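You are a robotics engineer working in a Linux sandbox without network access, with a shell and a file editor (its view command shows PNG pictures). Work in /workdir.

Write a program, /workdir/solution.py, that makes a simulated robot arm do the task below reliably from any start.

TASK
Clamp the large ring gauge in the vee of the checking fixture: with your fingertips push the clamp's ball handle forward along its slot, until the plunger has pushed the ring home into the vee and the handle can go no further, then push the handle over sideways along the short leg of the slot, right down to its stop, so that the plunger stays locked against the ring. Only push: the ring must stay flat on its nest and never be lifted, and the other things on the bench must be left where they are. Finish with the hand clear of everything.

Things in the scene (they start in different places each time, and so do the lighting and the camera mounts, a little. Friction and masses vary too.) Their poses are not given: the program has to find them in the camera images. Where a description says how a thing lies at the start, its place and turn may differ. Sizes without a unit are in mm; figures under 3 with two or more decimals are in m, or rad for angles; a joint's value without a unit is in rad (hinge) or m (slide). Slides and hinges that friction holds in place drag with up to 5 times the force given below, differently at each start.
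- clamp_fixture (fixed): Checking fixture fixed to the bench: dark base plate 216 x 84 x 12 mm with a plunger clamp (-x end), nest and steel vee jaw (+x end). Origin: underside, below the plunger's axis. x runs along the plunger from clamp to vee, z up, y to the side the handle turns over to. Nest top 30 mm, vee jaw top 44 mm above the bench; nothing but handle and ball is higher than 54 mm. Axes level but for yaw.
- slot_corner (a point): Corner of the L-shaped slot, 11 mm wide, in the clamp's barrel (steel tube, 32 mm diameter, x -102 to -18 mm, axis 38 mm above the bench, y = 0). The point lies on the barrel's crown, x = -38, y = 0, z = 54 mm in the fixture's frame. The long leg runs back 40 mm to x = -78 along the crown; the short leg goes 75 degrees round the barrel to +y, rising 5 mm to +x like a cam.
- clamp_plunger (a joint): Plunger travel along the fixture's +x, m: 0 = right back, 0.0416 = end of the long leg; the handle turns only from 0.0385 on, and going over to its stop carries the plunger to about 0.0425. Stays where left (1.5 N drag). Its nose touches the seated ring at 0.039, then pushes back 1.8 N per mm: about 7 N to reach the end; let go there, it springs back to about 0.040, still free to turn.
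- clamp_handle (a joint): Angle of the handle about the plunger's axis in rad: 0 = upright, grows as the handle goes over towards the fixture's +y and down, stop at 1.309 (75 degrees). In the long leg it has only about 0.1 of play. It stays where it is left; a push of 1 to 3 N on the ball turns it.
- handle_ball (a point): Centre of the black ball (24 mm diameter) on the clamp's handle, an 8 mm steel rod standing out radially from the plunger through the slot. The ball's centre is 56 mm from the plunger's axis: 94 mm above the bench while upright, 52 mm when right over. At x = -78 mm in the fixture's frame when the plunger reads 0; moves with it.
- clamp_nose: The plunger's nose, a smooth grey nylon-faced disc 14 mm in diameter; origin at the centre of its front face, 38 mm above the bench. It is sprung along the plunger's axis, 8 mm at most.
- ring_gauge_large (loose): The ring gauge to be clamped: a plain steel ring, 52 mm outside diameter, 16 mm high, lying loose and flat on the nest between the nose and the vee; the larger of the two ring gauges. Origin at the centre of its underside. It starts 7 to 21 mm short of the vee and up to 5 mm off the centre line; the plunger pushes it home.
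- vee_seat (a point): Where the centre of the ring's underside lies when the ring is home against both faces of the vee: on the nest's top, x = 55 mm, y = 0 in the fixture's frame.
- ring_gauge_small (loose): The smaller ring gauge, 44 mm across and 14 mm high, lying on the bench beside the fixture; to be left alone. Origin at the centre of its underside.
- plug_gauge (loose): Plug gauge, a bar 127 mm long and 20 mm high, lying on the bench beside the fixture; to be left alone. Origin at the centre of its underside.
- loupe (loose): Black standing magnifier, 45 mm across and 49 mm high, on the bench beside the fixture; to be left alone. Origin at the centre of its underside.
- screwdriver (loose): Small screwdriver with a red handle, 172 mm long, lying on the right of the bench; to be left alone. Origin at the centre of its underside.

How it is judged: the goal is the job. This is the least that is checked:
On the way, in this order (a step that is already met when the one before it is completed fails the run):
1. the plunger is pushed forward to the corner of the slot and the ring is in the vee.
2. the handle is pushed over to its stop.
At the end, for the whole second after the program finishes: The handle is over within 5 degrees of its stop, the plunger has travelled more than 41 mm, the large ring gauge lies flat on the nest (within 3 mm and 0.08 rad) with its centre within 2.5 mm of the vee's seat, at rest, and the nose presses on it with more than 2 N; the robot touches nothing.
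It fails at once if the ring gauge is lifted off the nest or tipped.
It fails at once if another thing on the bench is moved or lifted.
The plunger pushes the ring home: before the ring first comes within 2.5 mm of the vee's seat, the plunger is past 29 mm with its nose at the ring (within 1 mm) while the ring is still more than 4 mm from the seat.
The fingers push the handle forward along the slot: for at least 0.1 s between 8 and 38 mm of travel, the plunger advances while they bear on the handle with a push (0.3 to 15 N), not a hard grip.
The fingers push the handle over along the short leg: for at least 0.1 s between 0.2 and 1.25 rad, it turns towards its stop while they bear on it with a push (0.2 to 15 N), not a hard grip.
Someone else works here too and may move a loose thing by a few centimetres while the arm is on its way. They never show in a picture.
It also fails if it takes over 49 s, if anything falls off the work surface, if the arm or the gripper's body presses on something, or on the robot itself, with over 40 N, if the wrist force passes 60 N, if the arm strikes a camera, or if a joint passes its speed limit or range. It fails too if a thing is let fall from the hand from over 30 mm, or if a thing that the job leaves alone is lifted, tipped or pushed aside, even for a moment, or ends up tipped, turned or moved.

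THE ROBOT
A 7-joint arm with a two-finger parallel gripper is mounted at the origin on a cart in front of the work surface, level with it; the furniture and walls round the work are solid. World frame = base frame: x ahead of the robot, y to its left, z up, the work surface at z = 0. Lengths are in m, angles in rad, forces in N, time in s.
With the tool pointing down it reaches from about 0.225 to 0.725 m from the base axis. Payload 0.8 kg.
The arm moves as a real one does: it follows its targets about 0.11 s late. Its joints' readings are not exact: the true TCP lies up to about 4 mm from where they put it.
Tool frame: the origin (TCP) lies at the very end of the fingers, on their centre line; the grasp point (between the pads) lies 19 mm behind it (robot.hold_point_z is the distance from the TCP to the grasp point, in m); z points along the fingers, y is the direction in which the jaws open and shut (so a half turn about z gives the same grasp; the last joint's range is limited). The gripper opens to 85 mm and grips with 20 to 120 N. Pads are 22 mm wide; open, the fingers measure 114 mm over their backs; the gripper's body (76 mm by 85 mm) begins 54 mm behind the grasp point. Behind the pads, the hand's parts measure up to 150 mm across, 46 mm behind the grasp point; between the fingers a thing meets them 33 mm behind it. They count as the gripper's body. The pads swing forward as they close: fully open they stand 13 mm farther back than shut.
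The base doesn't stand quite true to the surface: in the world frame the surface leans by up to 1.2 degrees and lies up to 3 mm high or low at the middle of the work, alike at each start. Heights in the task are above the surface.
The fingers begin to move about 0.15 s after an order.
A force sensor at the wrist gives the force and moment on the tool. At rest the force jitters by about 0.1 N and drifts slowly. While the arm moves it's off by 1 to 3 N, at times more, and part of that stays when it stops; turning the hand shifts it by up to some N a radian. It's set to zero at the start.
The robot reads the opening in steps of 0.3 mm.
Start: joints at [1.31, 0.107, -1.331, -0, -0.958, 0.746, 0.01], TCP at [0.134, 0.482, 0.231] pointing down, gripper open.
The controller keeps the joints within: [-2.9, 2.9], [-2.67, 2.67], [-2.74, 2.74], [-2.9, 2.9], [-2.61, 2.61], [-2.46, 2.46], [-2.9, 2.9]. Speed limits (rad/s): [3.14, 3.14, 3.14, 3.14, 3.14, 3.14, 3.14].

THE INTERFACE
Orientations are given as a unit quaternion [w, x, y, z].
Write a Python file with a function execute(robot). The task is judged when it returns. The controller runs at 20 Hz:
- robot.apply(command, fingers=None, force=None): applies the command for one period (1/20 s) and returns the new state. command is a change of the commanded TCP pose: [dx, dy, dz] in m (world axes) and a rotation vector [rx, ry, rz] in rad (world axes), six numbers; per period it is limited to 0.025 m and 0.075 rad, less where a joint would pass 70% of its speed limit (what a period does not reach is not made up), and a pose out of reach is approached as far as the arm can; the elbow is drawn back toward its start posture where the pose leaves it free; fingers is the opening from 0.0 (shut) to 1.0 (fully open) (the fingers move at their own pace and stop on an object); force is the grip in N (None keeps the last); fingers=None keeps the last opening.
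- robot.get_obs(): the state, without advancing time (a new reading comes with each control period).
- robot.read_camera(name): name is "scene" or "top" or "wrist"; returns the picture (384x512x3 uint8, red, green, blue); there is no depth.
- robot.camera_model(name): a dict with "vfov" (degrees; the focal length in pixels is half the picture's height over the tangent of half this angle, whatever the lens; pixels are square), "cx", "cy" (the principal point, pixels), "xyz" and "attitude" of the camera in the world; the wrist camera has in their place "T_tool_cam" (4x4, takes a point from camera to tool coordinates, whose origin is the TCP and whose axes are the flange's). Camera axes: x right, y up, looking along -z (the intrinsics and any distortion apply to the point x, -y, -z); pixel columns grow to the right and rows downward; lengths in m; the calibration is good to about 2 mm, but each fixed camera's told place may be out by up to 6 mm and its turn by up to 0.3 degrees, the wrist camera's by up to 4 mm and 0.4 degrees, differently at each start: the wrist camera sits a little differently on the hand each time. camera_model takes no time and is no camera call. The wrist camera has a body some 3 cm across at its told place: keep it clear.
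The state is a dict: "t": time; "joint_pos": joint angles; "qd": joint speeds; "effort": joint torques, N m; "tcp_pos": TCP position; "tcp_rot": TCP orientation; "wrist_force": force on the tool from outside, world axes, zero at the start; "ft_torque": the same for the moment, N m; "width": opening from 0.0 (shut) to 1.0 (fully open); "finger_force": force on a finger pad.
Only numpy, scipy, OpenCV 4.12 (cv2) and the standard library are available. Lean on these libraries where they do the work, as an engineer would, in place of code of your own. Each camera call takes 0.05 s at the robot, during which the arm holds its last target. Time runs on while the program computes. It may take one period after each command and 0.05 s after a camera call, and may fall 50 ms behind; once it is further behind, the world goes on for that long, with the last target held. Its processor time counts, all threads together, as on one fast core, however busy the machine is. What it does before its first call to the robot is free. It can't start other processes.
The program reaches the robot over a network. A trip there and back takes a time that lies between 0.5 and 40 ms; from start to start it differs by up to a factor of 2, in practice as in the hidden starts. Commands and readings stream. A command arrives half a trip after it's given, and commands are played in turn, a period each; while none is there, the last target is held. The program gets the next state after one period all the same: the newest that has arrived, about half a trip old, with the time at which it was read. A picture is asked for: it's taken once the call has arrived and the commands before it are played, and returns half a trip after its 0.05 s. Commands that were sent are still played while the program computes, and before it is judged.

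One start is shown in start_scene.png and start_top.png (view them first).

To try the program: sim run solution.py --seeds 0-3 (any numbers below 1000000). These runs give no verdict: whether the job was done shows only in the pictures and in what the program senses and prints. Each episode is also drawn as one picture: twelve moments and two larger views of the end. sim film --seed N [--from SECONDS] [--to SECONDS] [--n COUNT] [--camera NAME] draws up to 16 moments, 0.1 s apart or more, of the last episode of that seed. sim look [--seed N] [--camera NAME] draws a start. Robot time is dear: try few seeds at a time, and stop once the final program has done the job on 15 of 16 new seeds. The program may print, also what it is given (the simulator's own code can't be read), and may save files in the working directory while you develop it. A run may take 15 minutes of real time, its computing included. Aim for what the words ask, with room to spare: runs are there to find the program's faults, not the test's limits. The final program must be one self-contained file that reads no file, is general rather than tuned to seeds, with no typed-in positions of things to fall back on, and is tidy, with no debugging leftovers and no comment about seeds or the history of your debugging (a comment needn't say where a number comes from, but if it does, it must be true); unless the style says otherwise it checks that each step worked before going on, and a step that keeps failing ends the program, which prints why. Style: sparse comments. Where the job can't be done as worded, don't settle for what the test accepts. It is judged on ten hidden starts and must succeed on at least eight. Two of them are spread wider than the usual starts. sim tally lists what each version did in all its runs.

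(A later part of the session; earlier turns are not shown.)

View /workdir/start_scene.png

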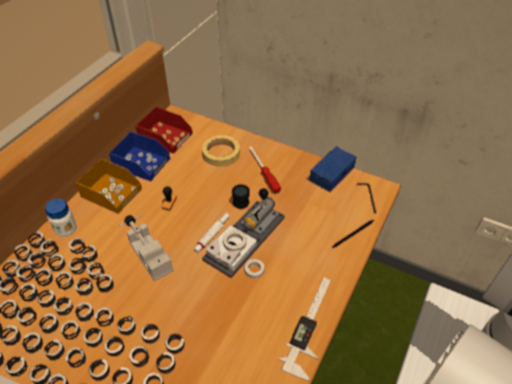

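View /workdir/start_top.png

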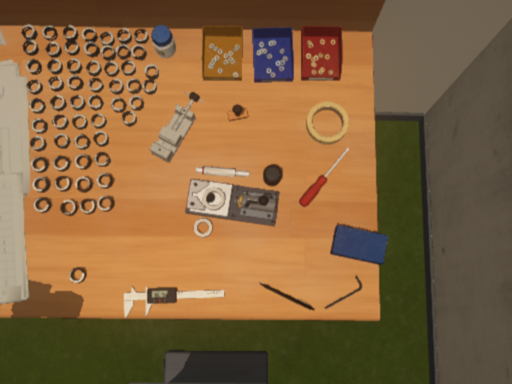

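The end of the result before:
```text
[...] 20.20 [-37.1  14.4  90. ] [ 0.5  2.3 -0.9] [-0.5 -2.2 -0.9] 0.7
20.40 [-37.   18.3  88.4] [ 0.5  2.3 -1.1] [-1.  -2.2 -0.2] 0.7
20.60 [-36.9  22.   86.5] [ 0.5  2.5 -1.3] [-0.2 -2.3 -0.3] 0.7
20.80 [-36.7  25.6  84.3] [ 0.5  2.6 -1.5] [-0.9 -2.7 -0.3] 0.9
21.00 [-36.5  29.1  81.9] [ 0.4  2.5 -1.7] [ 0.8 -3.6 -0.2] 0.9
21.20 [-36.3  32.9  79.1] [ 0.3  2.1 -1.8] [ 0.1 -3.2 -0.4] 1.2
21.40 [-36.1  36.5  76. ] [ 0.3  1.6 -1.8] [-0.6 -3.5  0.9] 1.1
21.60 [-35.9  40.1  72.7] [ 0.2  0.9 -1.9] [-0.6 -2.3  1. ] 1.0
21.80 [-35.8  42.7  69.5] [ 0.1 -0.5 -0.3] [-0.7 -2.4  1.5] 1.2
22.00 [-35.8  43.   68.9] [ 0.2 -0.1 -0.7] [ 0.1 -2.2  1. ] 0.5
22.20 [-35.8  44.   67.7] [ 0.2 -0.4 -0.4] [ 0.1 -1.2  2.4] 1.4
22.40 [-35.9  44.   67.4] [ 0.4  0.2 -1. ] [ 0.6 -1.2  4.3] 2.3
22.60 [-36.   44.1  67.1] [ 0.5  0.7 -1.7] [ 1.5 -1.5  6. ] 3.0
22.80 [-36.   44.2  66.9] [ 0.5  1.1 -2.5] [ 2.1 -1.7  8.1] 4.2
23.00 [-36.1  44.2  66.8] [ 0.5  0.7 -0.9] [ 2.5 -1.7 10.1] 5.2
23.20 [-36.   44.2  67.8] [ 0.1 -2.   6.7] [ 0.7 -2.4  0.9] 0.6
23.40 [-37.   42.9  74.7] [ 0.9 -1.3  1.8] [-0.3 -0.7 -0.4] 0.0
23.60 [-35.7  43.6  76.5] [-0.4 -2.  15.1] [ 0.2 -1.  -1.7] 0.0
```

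```bash
cd /workdir; cp solution.py solution_dev.py; sed -i '/#D$/d' solution.py; cat solution.py; sim run solution.py --seeds 2000-2007
```

```text
"""Clamp the large ring gauge: push the ball handle along its slot, then over to its stop."""
import cv2
import numpy as np
from scipy.spatial.transform import Rotation as Rot

DT = 0.05
MM = 1e-3
TRIES = 3
LATEST_PUSH = 37.0  # a push begun later could not be checked within the time allowed

# Fixture frame.
AXIS_Z = 38 * MM
HANDLE_LENGTH = 56 * MM
BALL_RADIUS = 12 * MM
BALL_X = -78 * MM
CORNER_TRAVEL = 40 * MM
END_TRAVEL = 41.6 * MM
LOCKED_TRAVEL = 42.5 * MM
STOP_ANGLE = 1.309
SEAT = np.array([55, 0]) * MM
CLEAR_Z = 135 * MM

PAD_HALF = 11 * MM
ALONG, ACROSS = 0.0, -np.pi / 2  # yaw of the tool's x axis in the fixture's frame
FRONT_VIEW = (np.array([0, 20, 145]) * MM, ACROSS)
SIDE_VIEW = (np.array([-10, 105, 165]) * MM, ALONG)

STOP_FORCE = 10.0
JAM_FORCE = 20.0
BUMP_FORCE = 20.0
STOP_WINDOW = 7 * MM
SEAT_TOLERANCE = 2.5 * MM

BRIGHT, WARM = 0, 1


class StepFailed(Exception):
    pass


def quat_matrix(q):
    return Rot.from_quat(q, scalar_first=True).as_matrix()


def yaw_matrix(yaw):
    return Rot.from_euler("z", yaw).as_matrix()


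def unit(v):
    return v / np.linalg.norm(v, axis=-1, keepdims=True)


def grid(centre, half, counts):
    axes = [np.linspace(-h, h, n) for h, n in zip(half, counts)]
    return centre + np.stack(np.meshgrid(*axes), -1).reshape(-1, len(axes))


def to_world(pose, point):
    return pose[:3] + point @ yaw_matrix(pose[3]).T


def to_local(pose, point):
    return (point - pose[:3]) @ yaw_matrix(pose[3])


def ball_centre(travel, angle):
    return np.stack([BALL_X + travel, HANDLE_LENGTH * np.sin(angle), AXIS_Z + HANDLE_LENGTH * np.cos(angle)], -1)


class View:
    """A picture, with its camera's attitude and place in some frame."""

    def __init__(self, image, model, attitude, place):
        self.rgb = cv2.GaussianBlur(image.astype(np.float32), (0, 0), 0.7)
        red, blue = self.rgb[..., 0], self.rgb[..., 2]
        self.channels = np.dstack([np.log(self.rgb.mean(-1) + 15), 2 * (red - blue) / (red + 15)])
        self.focal = image.shape[0] / 2 / np.tan(np.radians(model["vfov"]) / 2)
        self.centre = np.array([model["cx"], model["cy"]])
        self.attitude, self.place = attitude, np.asarray(place)

    def project(self, points):
        q = (points - self.place) @ self.attitude
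        return self.centre + self.focal * q[..., :2] * [1, -1] / -q[..., 2:]

    def sample(self, image, points):
        pixels = self.project(points).astype(np.float32)
        return cv2.remap(image, pixels, None, cv2.INTER_LINEAR, borderMode=cv2.BORDER_REPLICATE)

    def edge_score(self, points, normals, channel, reach=MM, knee=0.3):
        """For each row of edge points, how well the picture rises along their normals, -1 to 1."""
        rise = self.sample(self.channels, points + reach * normals) - self.sample(self.channels, points - reach * normals)
        rise = np.where(channel == WARM, rise[..., WARM], rise[..., BRIGHT])
        return (rise / (abs(rise) + knee)).mean(-1)


def edge_line(start, end, normal, channel, spacing=2):
    """Rows of (point, normal, channel) along a line given in mm."""
    n = max(3, int(np.linalg.norm(np.subtract(end, start)) / spacing))
    return np.c_[np.linspace(start, end, n) * MM, np.tile(normal, (n, 1)), np.full(n, channel)]


def edge_circle(centre, radius, n, sign=1):
    """The same for a level circle, brighter outside (sign 1) or inside (sign -1)."""
    a = np.linspace(0, 2 * np.pi, n, endpoint=False)
    outward = np.c_[np.cos(a), np.sin(a), np.zeros(n)]
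    return np.c_[(centre + radius * outward) * MM, sign * outward, np.full(n, BRIGHT)]


def fixture_edges(camera):
    """Outline and screw heads of the fixture that show from a camera at this place in its frame."""
    edges = [edge_line((7.1, -35, 30), (7.1, 35, 30), (1, 0, 0), BRIGHT)]
    for side in (1, -1):
        out = side * camera[1] / MM
        z, x_end = (0 if out > 42 else 12), (104 if out > 0 else 0)
        edges.append(edge_line((-102, 41 * side, z), (x_end, 41 * side, z), (0, side, 0), WARM))
        edges.append(edge_circle((91, 23 * side, 45), 4.3, 14))
        if camera[0] < 50 * MM:
            edges.append(edge_line((103.4, 8 * side, 44), (103.4, 30 * side, 44), (1, 0, 0), WARM))
        if out < 0:
            edges.append(edge_line((10, 37.7 * side, 30), (55, 37.7 * side, 30), (0, side, 0), WARM))
        else:
            edges.append(edge_line((-104.9, 22 * side, 12), (-104.9, 40 * side, 12), (-1, 0, 0), WARM))
            edges += [edge_circle((x, 21.7 * side, 21), 4.2, 14) for x in (-88.1, -30.5)]
    return np.concatenate(edges)


def fingertip_edges():
    """Seam, ends and shoulders of the shut fingers as the wrist camera sees them, in the tool's frame."""
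    edges = [edge_line((11, -6, 0), (11, 6, 0), (0, 0, 1), channel, 1) for channel in (BRIGHT, WARM)]
    for side in (1, -1):
        edges.append(edge_line((11, 1.4 * side, -2), (11, 1.4 * side, -22), (0, side, 0), BRIGHT))
        edges.append(edge_line((11, 7.5 * side, -10.3), (11, 10.5 * side, -10.3), (0, 0, 1), BRIGHT, 0.5))
    return np.concatenate(edges)


def spot_fixture(view):
    """Rough pose (x, y, z, yaw) from above: a grey oblong on the wood, one half bright, one dark."""
    step = 4 * MM
    xs, ys = np.arange(0.1, 0.9, step), np.arange(-0.6, 0.6, step)
    rgb = view.sample(view.rgb, np.stack(np.broadcast_arrays(xs[:, None], ys[None, :], 0.02), -1))
    brightness = np.log(rgb.mean(-1) + 10)
    saturation = np.ptp(rgb, axis=-1) / (rgb.max(-1) + 10)
    warmth = (rgb[..., 0] - rgb[..., 2]) / (rgb.max(-1) + 10)
    u, v = np.mgrid[-34:35, -34:35] * step

    def mean(image, mask):
        return cv2.filter2D(image, -1, (mask / mask.sum()).astype(np.float32))

    best_score, best_pose = 0.0, None
    for yaw in np.radians(np.arange(0, 360, 6)):
        x, y = u * np.cos(yaw) + v * np.sin(yaw), v * np.cos(yaw) - u * np.sin(yaw)
        plate = (abs(x) < 0.108) & (abs(y) < 0.042)
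        rim = (abs(x) < 0.124) & (abs(y) < 0.058) & ~plate
        nest, clamp = plate & (x > 0.01) & (abs(y) < 0.036), plate & (x < 0.01)
        greyness = mean(warmth, rim) - np.maximum(mean(saturation, nest), mean(saturation, clamp))
        score = np.maximum(greyness, 0) * (mean(brightness, nest) - mean(brightness, clamp))
        i, j = np.unravel_index(score.argmax(), score.shape)
        if score[i, j] > best_score:
            best_score, best_pose = score[i, j], np.array([xs[i], ys[j], 0.0, yaw])
    return best_pose, best_score


def fit_fixture(view, pose):
    edges = fixture_edges(to_local(pose, view.place))

    def best(poses, reach):
        turns = yaw_matrix(poses[:, 3]).transpose(0, 2, 1)
        scores = view.edge_score(edges[:, :3] @ turns + poses[:, None, :3], edges[:, 3:6] @ turns, edges[:, 6], reach)
        return poses[scores.argmax()], scores.max()

    pose, score = best(grid(pose, (0.02, 0.02, 0, 0.12), (19, 19, 1, 11)), 2 * MM)
    for size in (2, 1.5, 1, 0.5, 0.25):
        pose, score = best(grid(pose, size * np.array([MM, MM, 3 * MM, 0.01]), (5, 5, 5, 5)), max(size, 1) * MM)
    return pose, score


def fit_handle(view, pose):
    """Plunger travel and handle angle from the outline of the ball."""
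    a = np.linspace(0, 2 * np.pi, 36, endpoint=False)[:, None]

    def best(states):
        centres = to_world(pose, ball_centre(*states.T))[:, None]
        ray = unit(centres - view.place)
        across = unit(np.cross(ray, view.attitude[:, 1]))
        outward = np.cos(a) * across + np.sin(a) * np.cross(ray, across)
        scores = view.edge_score(centres + BALL_RADIUS * outward, outward, BRIGHT)
        return states[scores.argmax()], scores.max()

    state, _ = best(grid(np.array([0.021, 0.65]), (0.027, 0.86), (55, 87)))
    return best(grid(state, (MM, 0.03), (11, 13)))


def fit_ring(view, pose):
    """Place of the ring on the nest from the two rims of its top face."""
    edges = np.r_[edge_circle((0, 0, 46), 25.8, 60, -1), edge_circle((0, 0, 46), 17.5, 48)]
    places = grid(np.array([0.042, 0, 0]), (0.024, 0.021, 0), (81, 71, 1))
    normals = edges[:, 3:6] @ yaw_matrix(pose[3]).T
    scores = view.edge_score(to_world(pose, places[:, None] + edges[:, :3]), normals, BRIGHT, knee=0.1)
    return places[scores.argmax(), :2], scores.max()


def fit_mount(image, model):
    """The wrist camera's mount, shifted so that the fingertips fall where they are seen."""
    mount = np.array(model["T_tool_cam"])
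    view = View(image, model, mount[:3, :3], mount[:3, 3])
    edges = fingertip_edges()
    ray = unit(np.array([PAD_HALF, 0, 0]) - view.place)
    across = unit(np.cross(ray, [0, 1, 0]))
    shifts = grid(np.zeros(2), (10 * MM, 10 * MM), (81, 81)) @ [across, np.cross(ray, across)]
    normals = edges[:, 3:6] * [1, 1, 2]  # the fingers' length is foreshortened to about half
    scores = view.edge_score(edges[:, :3] - shifts[:, None], normals, edges[:, 6], 0.6 * MM)
    mount[:3, 3] += shifts[scores.argmax()]
    return mount, scores.max()


class Arm:
    """Keeps track of the commanded pose; the fingers stay shut throughout."""

    def __init__(self, robot):
        self.robot = robot
        self.obs = robot.get_obs()
        self.sync()

    def sync(self):
        self.place, self.attitude = np.array(self.obs["tcp_pos"]), quat_matrix(self.obs["tcp_rot"])

    def step(self, place, attitude=None):
        attitude = self.attitude if attitude is None else attitude
        turn = Rot.from_matrix(attitude @ self.attitude.T).as_rotvec()
        self.obs = self.robot.apply(np.r_[place - self.place, turn], fingers=0.0, force=30)
        self.place, self.attitude = place, attitude

    def move(self, place, attitude=None, speed=0.2, guarded=True):
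        start, start_attitude = self.place, self.attitude
        turn = np.zeros(3) if attitude is None else Rot.from_matrix(attitude @ start_attitude.T).as_rotvec()
        duration = 1.5 * max(np.linalg.norm(place - start) / speed, np.linalg.norm(turn) / 1.3, 0.25)
        for t in np.linspace(0, 1, int(duration / DT) + 2)[1:]:
            share = t * t * (3 - 2 * t)
            self.step(start + share * (place - start), Rot.from_rotvec(share * turn).as_matrix() @ start_attitude)
            if guarded and np.linalg.norm(self.obs["wrist_force"]) > BUMP_FORCE:
                self.move(start, start_attitude, guarded=False)
                raise StepFailed("the hand ran into something")

    def rest(self, duration):
        """Hold still; returns the wrist force at the end."""
        forces = []
        for _ in range(round(duration / DT)):
            self.step(self.place)
            forces.append(self.obs["wrist_force"])
        return np.mean(forces[-3:], axis=0)


class Job:
    def __init__(self, robot):
        self.robot = robot
        self.arm = Arm(robot)
        self.pose = self.mount = None
        self.travel = self.angle = self.ring = None

    def go(self, point, yaw=None, **options):
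        attitude = None if yaw is None else yaw_matrix(self.pose[3] + yaw) @ np.diag([1.0, -1.0, -1.0])
        self.arm.move(to_world(self.pose, np.asarray(point)), attitude, **options)

    def tip(self):
        return to_local(self.pose, self.arm.obs["tcp_pos"])

    def find_fixture(self):
        model = self.robot.camera_model("top")
        for _ in range(TRIES):
            view = View(self.robot.read_camera("top"), model, quat_matrix(model["attitude"]), model["xyz"])
            self.pose, score = spot_fixture(view)
            if score > 0.08:
                return
        raise StepFailed("the fixture does not show in the top camera")

    def look(self, point, yaw):
        """Measure handle and ring with the wrist camera; returns the fixture's pose in that picture."""
        model = self.robot.camera_model("wrist")
        for shift in ([0, 0, 0], [-0.02, 0, 0.01], [0.015, 0.015, 0.02]):
            self.go(point + shift, yaw)
            self.arm.rest(0.45)
            image = self.robot.read_camera("wrist")
            obs = self.robot.get_obs()
            if self.mount is None:
                mount, score = fit_mount(image, model)
                if score < 0.3:
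                    continue
                self.mount = mount
            tool = quat_matrix(obs["tcp_rot"])
            view = View(image, model, tool @ self.mount[:3, :3], obs["tcp_pos"] + tool @ self.mount[:3, 3])
            pose, fixture_score = fit_fixture(view, self.pose)
            (self.travel, self.angle), ball_score = fit_handle(view, pose)
            self.ring, ring_score = fit_ring(view, pose)
            if fixture_score > 0.35 and ball_score > 0.25 and ring_score > 0.1:
                return pose
        raise StepFailed("the wrist camera cannot make out the fingertips, fixture, ball and ring")

    def ring_offset(self):
        return np.linalg.norm(self.ring - SEAT)

    def state(self):
        return (f"plunger {self.travel / MM:.1f} mm, handle {np.degrees(self.angle):.0f} deg, "
                f"ring {self.ring_offset() / MM:.1f} mm from its seat")

    def push(self, path, yaw, start, end, fast, slow):
        """Push the ball from `start` to a hard stop near `end`, then back off; True if the stop was felt.

        path(s) gives the fingertip's place and the direction of the push after s metres of the ball's way.
        """
        if self.arm.obs["t"] > LATEST_PUSH:
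            raise StepFailed(f"no time left for another push ({self.state()})")
        s = start - 8 * MM
        self.go([*path(s)[0][:2], CLEAR_Z], yaw)
        self.go(path(s)[0], speed=0.12)
        zero = self.arm.rest(0.4)
        if np.linalg.norm(self.tip() - path(s)[0]) > 4 * MM:
            self.go([*self.tip()[:2], CLEAR_Z])
            raise StepFailed("the arm cannot reach the handle")

        end_point, end_direction = path(end)
        history, stopped = [], False
        while s < end + 25 * MM:
            force = (zero - self.arm.obs["wrist_force"]) @ yaw_matrix(self.pose[3]) @ path(s)[1]
            past_end = (self.tip() - end_point) @ end_direction
            history.append((past_end, force))
            # At a stop the force climbs while the fingertips stand; the nose's spring is much softer.
            rise = force - min(f for p, f in history if p > past_end - 0.8 * MM)
            stopped = abs(past_end) < STOP_WINDOW and force > STOP_FORCE and rise > 4
            if stopped or force > JAM_FORCE or past_end > STOP_WINDOW:
                break
            s += DT * (fast if s < end - 5 * MM else slow)
            self.arm.step(to_world(self.pose, path(s)[0]))

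        # The arm gives under load, so back off from where the fingertips are, not from their target.
        back = self.tip() - 10 * MM * path(min(s, end))[1]
        self.go(back, speed=0.05, guarded=False)
        self.arm.rest(0.15)
        self.go([*back[:2], CLEAR_Z])
        return stopped

    def push_forward(self):
        y = np.clip(HANDLE_LENGTH * np.sin(self.angle), -2 * MM, 2 * MM)
        z = AXIS_Z + HANDLE_LENGTH - 10 * MM

        def path(travel):
            return np.array([BALL_X + travel - BALL_RADIUS - PAD_HALF, y, z]), np.array([1.0, 0, 0])

        for _ in range(TRIES):
            stopped = self.push(path, ALONG, self.travel, END_TRAVEL, 0.018, 0.007)
            self.look(*FRONT_VIEW)
            if stopped and self.travel > 38.5 * MM and self.ring_offset() < SEAT_TOLERANCE:
                return
        raise StepFailed(f"the plunger does not push the ring home ({self.state()})")

    def push_over(self):
        def path(arc):
            # The pads' leading edge follows the ball round: their sides bear first, their ends last.
            angle = arc / HANDLE_LENGTH
            share = np.clip(angle / STOP_ANGLE, 0, 1)
            centre = ball_centre(CORNER_TRAVEL + share * (LOCKED_TRAVEL - CORNER_TRAVEL), angle)
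            radial = np.array([0, np.sin(angle), np.cos(angle)])
            tangent = np.array([0, np.cos(angle), -np.sin(angle)])
            edge = centre - BALL_RADIUS * tangent + (9 * share - 4) * MM * radial
            return edge - [0, PAD_HALF, 0], tangent

        for _ in range(TRIES):
            start = min(self.angle, STOP_ANGLE) * HANDLE_LENGTH
            stopped = self.push(path, ACROSS, start, STOP_ANGLE * HANDLE_LENGTH, 0.02, 0.005)
            self.look(*SIDE_VIEW)
            locked = self.angle > STOP_ANGLE - np.radians(5) and self.travel > 41 * MM
            if stopped and locked and self.ring_offset() < SEAT_TOLERANCE:
                return
        raise StepFailed(f"the handle does not lock at its stop ({self.state()})")

    def run(self):
        self.find_fixture()
        # The first readings differ from the controller's target; they agree once the arm has moved.
        self.go(*FRONT_VIEW, speed=0.3)
        self.arm.rest(0.4)
        self.arm.sync()
        self.pose = self.look(*FRONT_VIEW)
        if abs(self.ring[1]) > 14 * MM:
            raise StepFailed("the ring does not lie in front of the plunger")
        self.push_forward()
        self.push_over()
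        print("Clamped:", self.state())


def execute(robot):
    try:
        Job(robot).run()
    except StepFailed as reason:
        print("Stopped:", reason)
seed 2000: ran (28.59 s, 2.27 s of it while the program computed)
  peaks (forces smoothed over 0.04 s; joint_speed as a share of its limit): {'wrist_N': 10.6, 'joint_speed': 0.45}
  printed:
    Clamped: plunger 42.0 mm, handle 74 deg, ring 0.4 mm from its seat
seed 2001: ran (28.95 s, 1.8 s of it while the program computed)
  peaks (forces smoothed over 0.04 s; joint_speed as a share of its limit): {'wrist_N': 12.88, 'joint_speed': 0.44}
  printed:
    Clamped: plunger 43.2 mm, handle 71 deg, ring 0.4 mm from its seat
seed 2002: ran (27.47 s, 2.05 s of it while the program computed)
  peaks (forces smoothed over 0.04 s; joint_speed as a share of its limit): {'wrist_N': 11.75, 'joint_speed': 0.46}
  printed:
    Clamped: plunger 41.8 mm, handle 74 deg, ring 0.4 mm from its seat
seed 2003: ran (27.89 s, 1.87 s of it while the program computed)
  peaks (forces smoothed over 0.04 s; joint_speed as a share of its limit): {'wrist_N': 10.91, 'joint_speed': 0.45}
  printed:
    Clamped: plunger 42.0 mm, handle 74 deg, ring 0.4 mm from its seat
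seed 2004: ran (29.02 s, 2.09 s of it while the program computed)
  peaks (forces smoothed over 0.04 s; joint_speed as a share of its limit): {'wrist_N': 11.56, 'joint_speed': 0.44}
  printed:
    Clamped: plunger 43.0 mm, handle 72 deg, ring 0.2 mm from its seat
seed 2005: ran (30.57 s, 1.9 s of it while the program computed)
  peaks (forces smoothed over 0.04 s; joint_speed as a share of its limit): {'wrist_N': 14.46, 'joint_speed': 0.44}
  printed:
    Clamped: plunger 41.8 mm, handle 74 deg, ring 0.7 mm from its seat
seed 2006: ran (29.38 s, 2.66 s of it while the program computed)
  peaks (forces smoothed over 0.04 s; joint_speed as a share of its limit): {'wrist_N': 11.47, 'joint_speed': 0.45}
  printed:
    Clamped: plunger 42.4 mm, handle 72 deg, ring 0.4 mm from its seat
seed 2007: ran (28.53 s, 2.05 s of it while the program computed)
  peaks (forces smoothed over 0.04 s; joint_speed as a share of its limit): {'wrist_N': 11.56, 'joint_speed': 0.44}
  printed:
    Clamped: plunger 41.8 mm, handle 74 deg, ring 0.6 mm from its seat
seed 2000 drawn, picture: /workdir/pics/film_22_2000.png
seed 2001 drawn, picture: /workdir/pics/film_22_2001.png
seed 2002 drawn, picture: /workdir/pics/film_22_2002.png
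seed 2003 drawn, picture: /workdir/pics/film_22_2003.png
seed 2004 drawn, picture: /workdir/pics/film_22_2004.png
seed 2005 drawn, picture: /workdir/pics/film_22_2005.png
seed 2006 drawn, picture: /workdir/pics/film_22_2006.png
seed 2007 drawn, picture: /workdir/pics/film_22_2007.png
8 run
```

```bash
cd /workdir; sim run solution.py --seeds 2008-2015; sim tally
```

View /workdir/pics/film_22_2001.png

```text
seed 2008: ran (28.47 s, 2.6 s of it while the program computed)
  peaks (forces smoothed over 0.04 s; joint_speed as a share of its limit): {'wrist_N': 11.31, 'joint_speed': 0.47}
  printed:
    Clamped: plunger 41.8 mm, handle 74 deg, ring 0.4 mm from its seat
seed 2009: ran (28.47 s, 2.55 s of it while the program computed)
  peaks (forces smoothed over 0.04 s; joint_speed as a share of its limit): {'wrist_N': 10.89, 'joint_speed': 0.46}
  printed:
    Clamped: plunger 42.2 mm, handle 74 deg, ring 0.7 mm from its seat
seed 2010: ran (29.18 s, 1.97 s of it while the program computed)
  peaks (forces smoothed over 0.04 s; joint_speed as a share of its limit): {'wrist_N': 13.88, 'joint_speed': 0.46}
  printed:
    Clamped: plunger 41.6 mm, handle 74 deg, ring 0.7 mm from its seat
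seed 2011: ran (29.84 s, 2.42 s of it while the program computed)
  peaks (forces smoothed over 0.04 s; joint_speed as a share of its limit): {'wrist_N': 10.94, 'joint_speed': 0.45}
  printed:
    Clamped: plunger 42.4 mm, handle 74 deg, ring 0.4 mm from its seat
seed 2012: ran (29.04 s, 2.32 s of it while the program computed)
  peaks (forces smoothed over 0.04 s; joint_speed as a share of its limit): {'wrist_N': 11.73, 'joint_speed': 0.46}
  printed:
    Clamped: plunger 42.4 mm, handle 73 deg, ring 0.2 mm from its seat
seed 2013: ran (29.05 s, 2.08 s of it while the program computed)
  peaks (forces smoothed over 0.04 s; joint_speed as a share of its limit): {'wrist_N': 11.26, 'joint_speed': 0.44}
  printed:
    Clamped: plunger 41.6 mm, handle 74 deg, ring 0.6 mm from its seat
seed 2014: ran (27.22 s, 1.95 s of it while the program computed)
  peaks (forces smoothed over 0.04 s; joint_speed as a share of its limit): {'wrist_N': 11.52, 'joint_speed': 0.46}
  printed:
    Clamped: plunger 41.8 mm, handle 74 deg, ring 0.4 mm from its seat
seed 2015: ran (29.61 s, 2.12 s of it while the program computed)
  peaks (forces smoothed over 0.04 s; joint_speed as a share of its limit): {'wrist_N': 12.0, 'joint_speed': 0.43}
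  printed:
    Clamped: plunger 42.2 mm, handle 73 deg, ring 0.7 mm from its seat
seed 2008 drawn, picture: /workdir/pics/film_30_2008.png
seed 2009 drawn, picture: /workdir/pics/film_30_2009.png
seed 2010 drawn, picture: /workdir/pics/film_30_2010.png
seed 2011 drawn, picture: /workdir/pics/film_30_2011.png
seed 2012 drawn, picture: /workdir/pics/film_30_2012.png
seed 2013 drawn, picture: /workdir/pics/film_30_2013.png
seed 2014 drawn, picture: /workdir/pics/film_30_2014.png
seed 2015 drawn, picture: /workdir/pics/film_30_2015.png
8 run
version 1, probe0.py: 1 runs, on seeds 0; peak wrist force 0 N, highest fall 0 mm, largest shift of a thing to be left alone 0 mm
version 2, probe1.py: 2 runs, on seeds 0,6; peak wrist force 2 N, highest fall 0 mm, largest shift of a thing to be left alone 0 mm
version 3, dev.py: 1 runs, on seeds 0; peak wrist force 16 N, highest fall 0 mm, largest shift of a thing to be left alone 0 mm
version 4, dev.py: 3 runs, on seeds 1,4,6; peak wrist force 15 N, highest fall 0 mm, largest shift of a thing to be left alone 0 mm
version 5, dev.py: 2 runs, on seeds 2-3; peak wrist force 15 N, highest fall 0 mm, largest shift of a thing to be left alone 0 mm
version 6, dev.py: 1 runs, on seeds 7; peak wrist force 13 N, highest fall 0 mm, largest shift of a thing to be left alone 0 mm
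version 7, dev.py: 4 runs, on seeds 106,111,127,131; peak wrist force 14 N, highest fall 0 mm, largest shift of a thing to be left alone 0 mm
version 8, solution.py as it stands: 16 runs, on seeds 2000-2015; peak wrist force 14 N, highest fall 0 mm, largest shift of a thing to be left alone 0 mm
```

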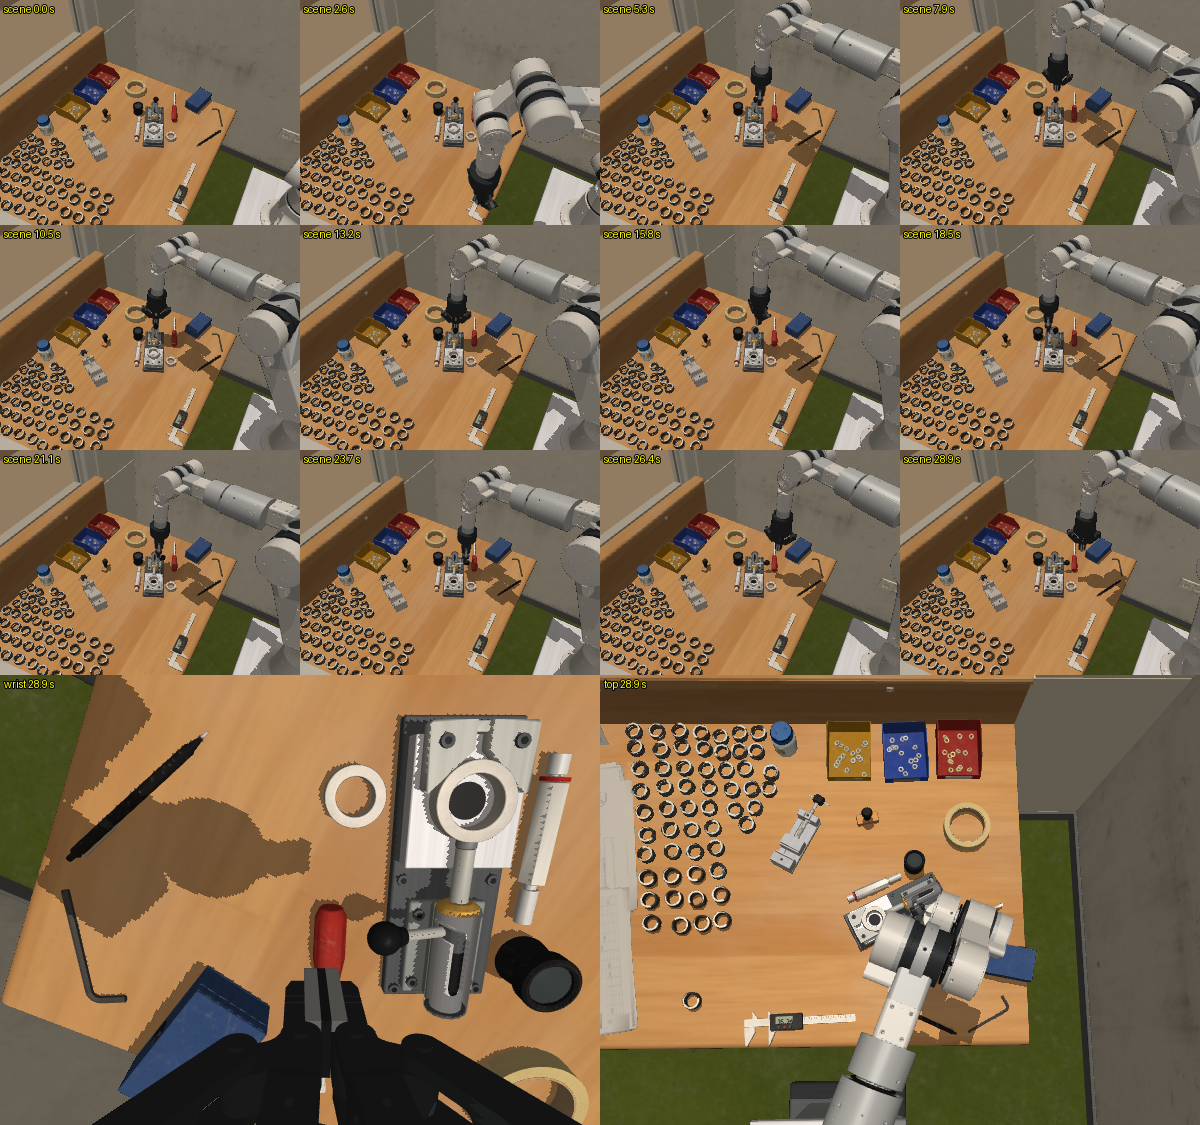

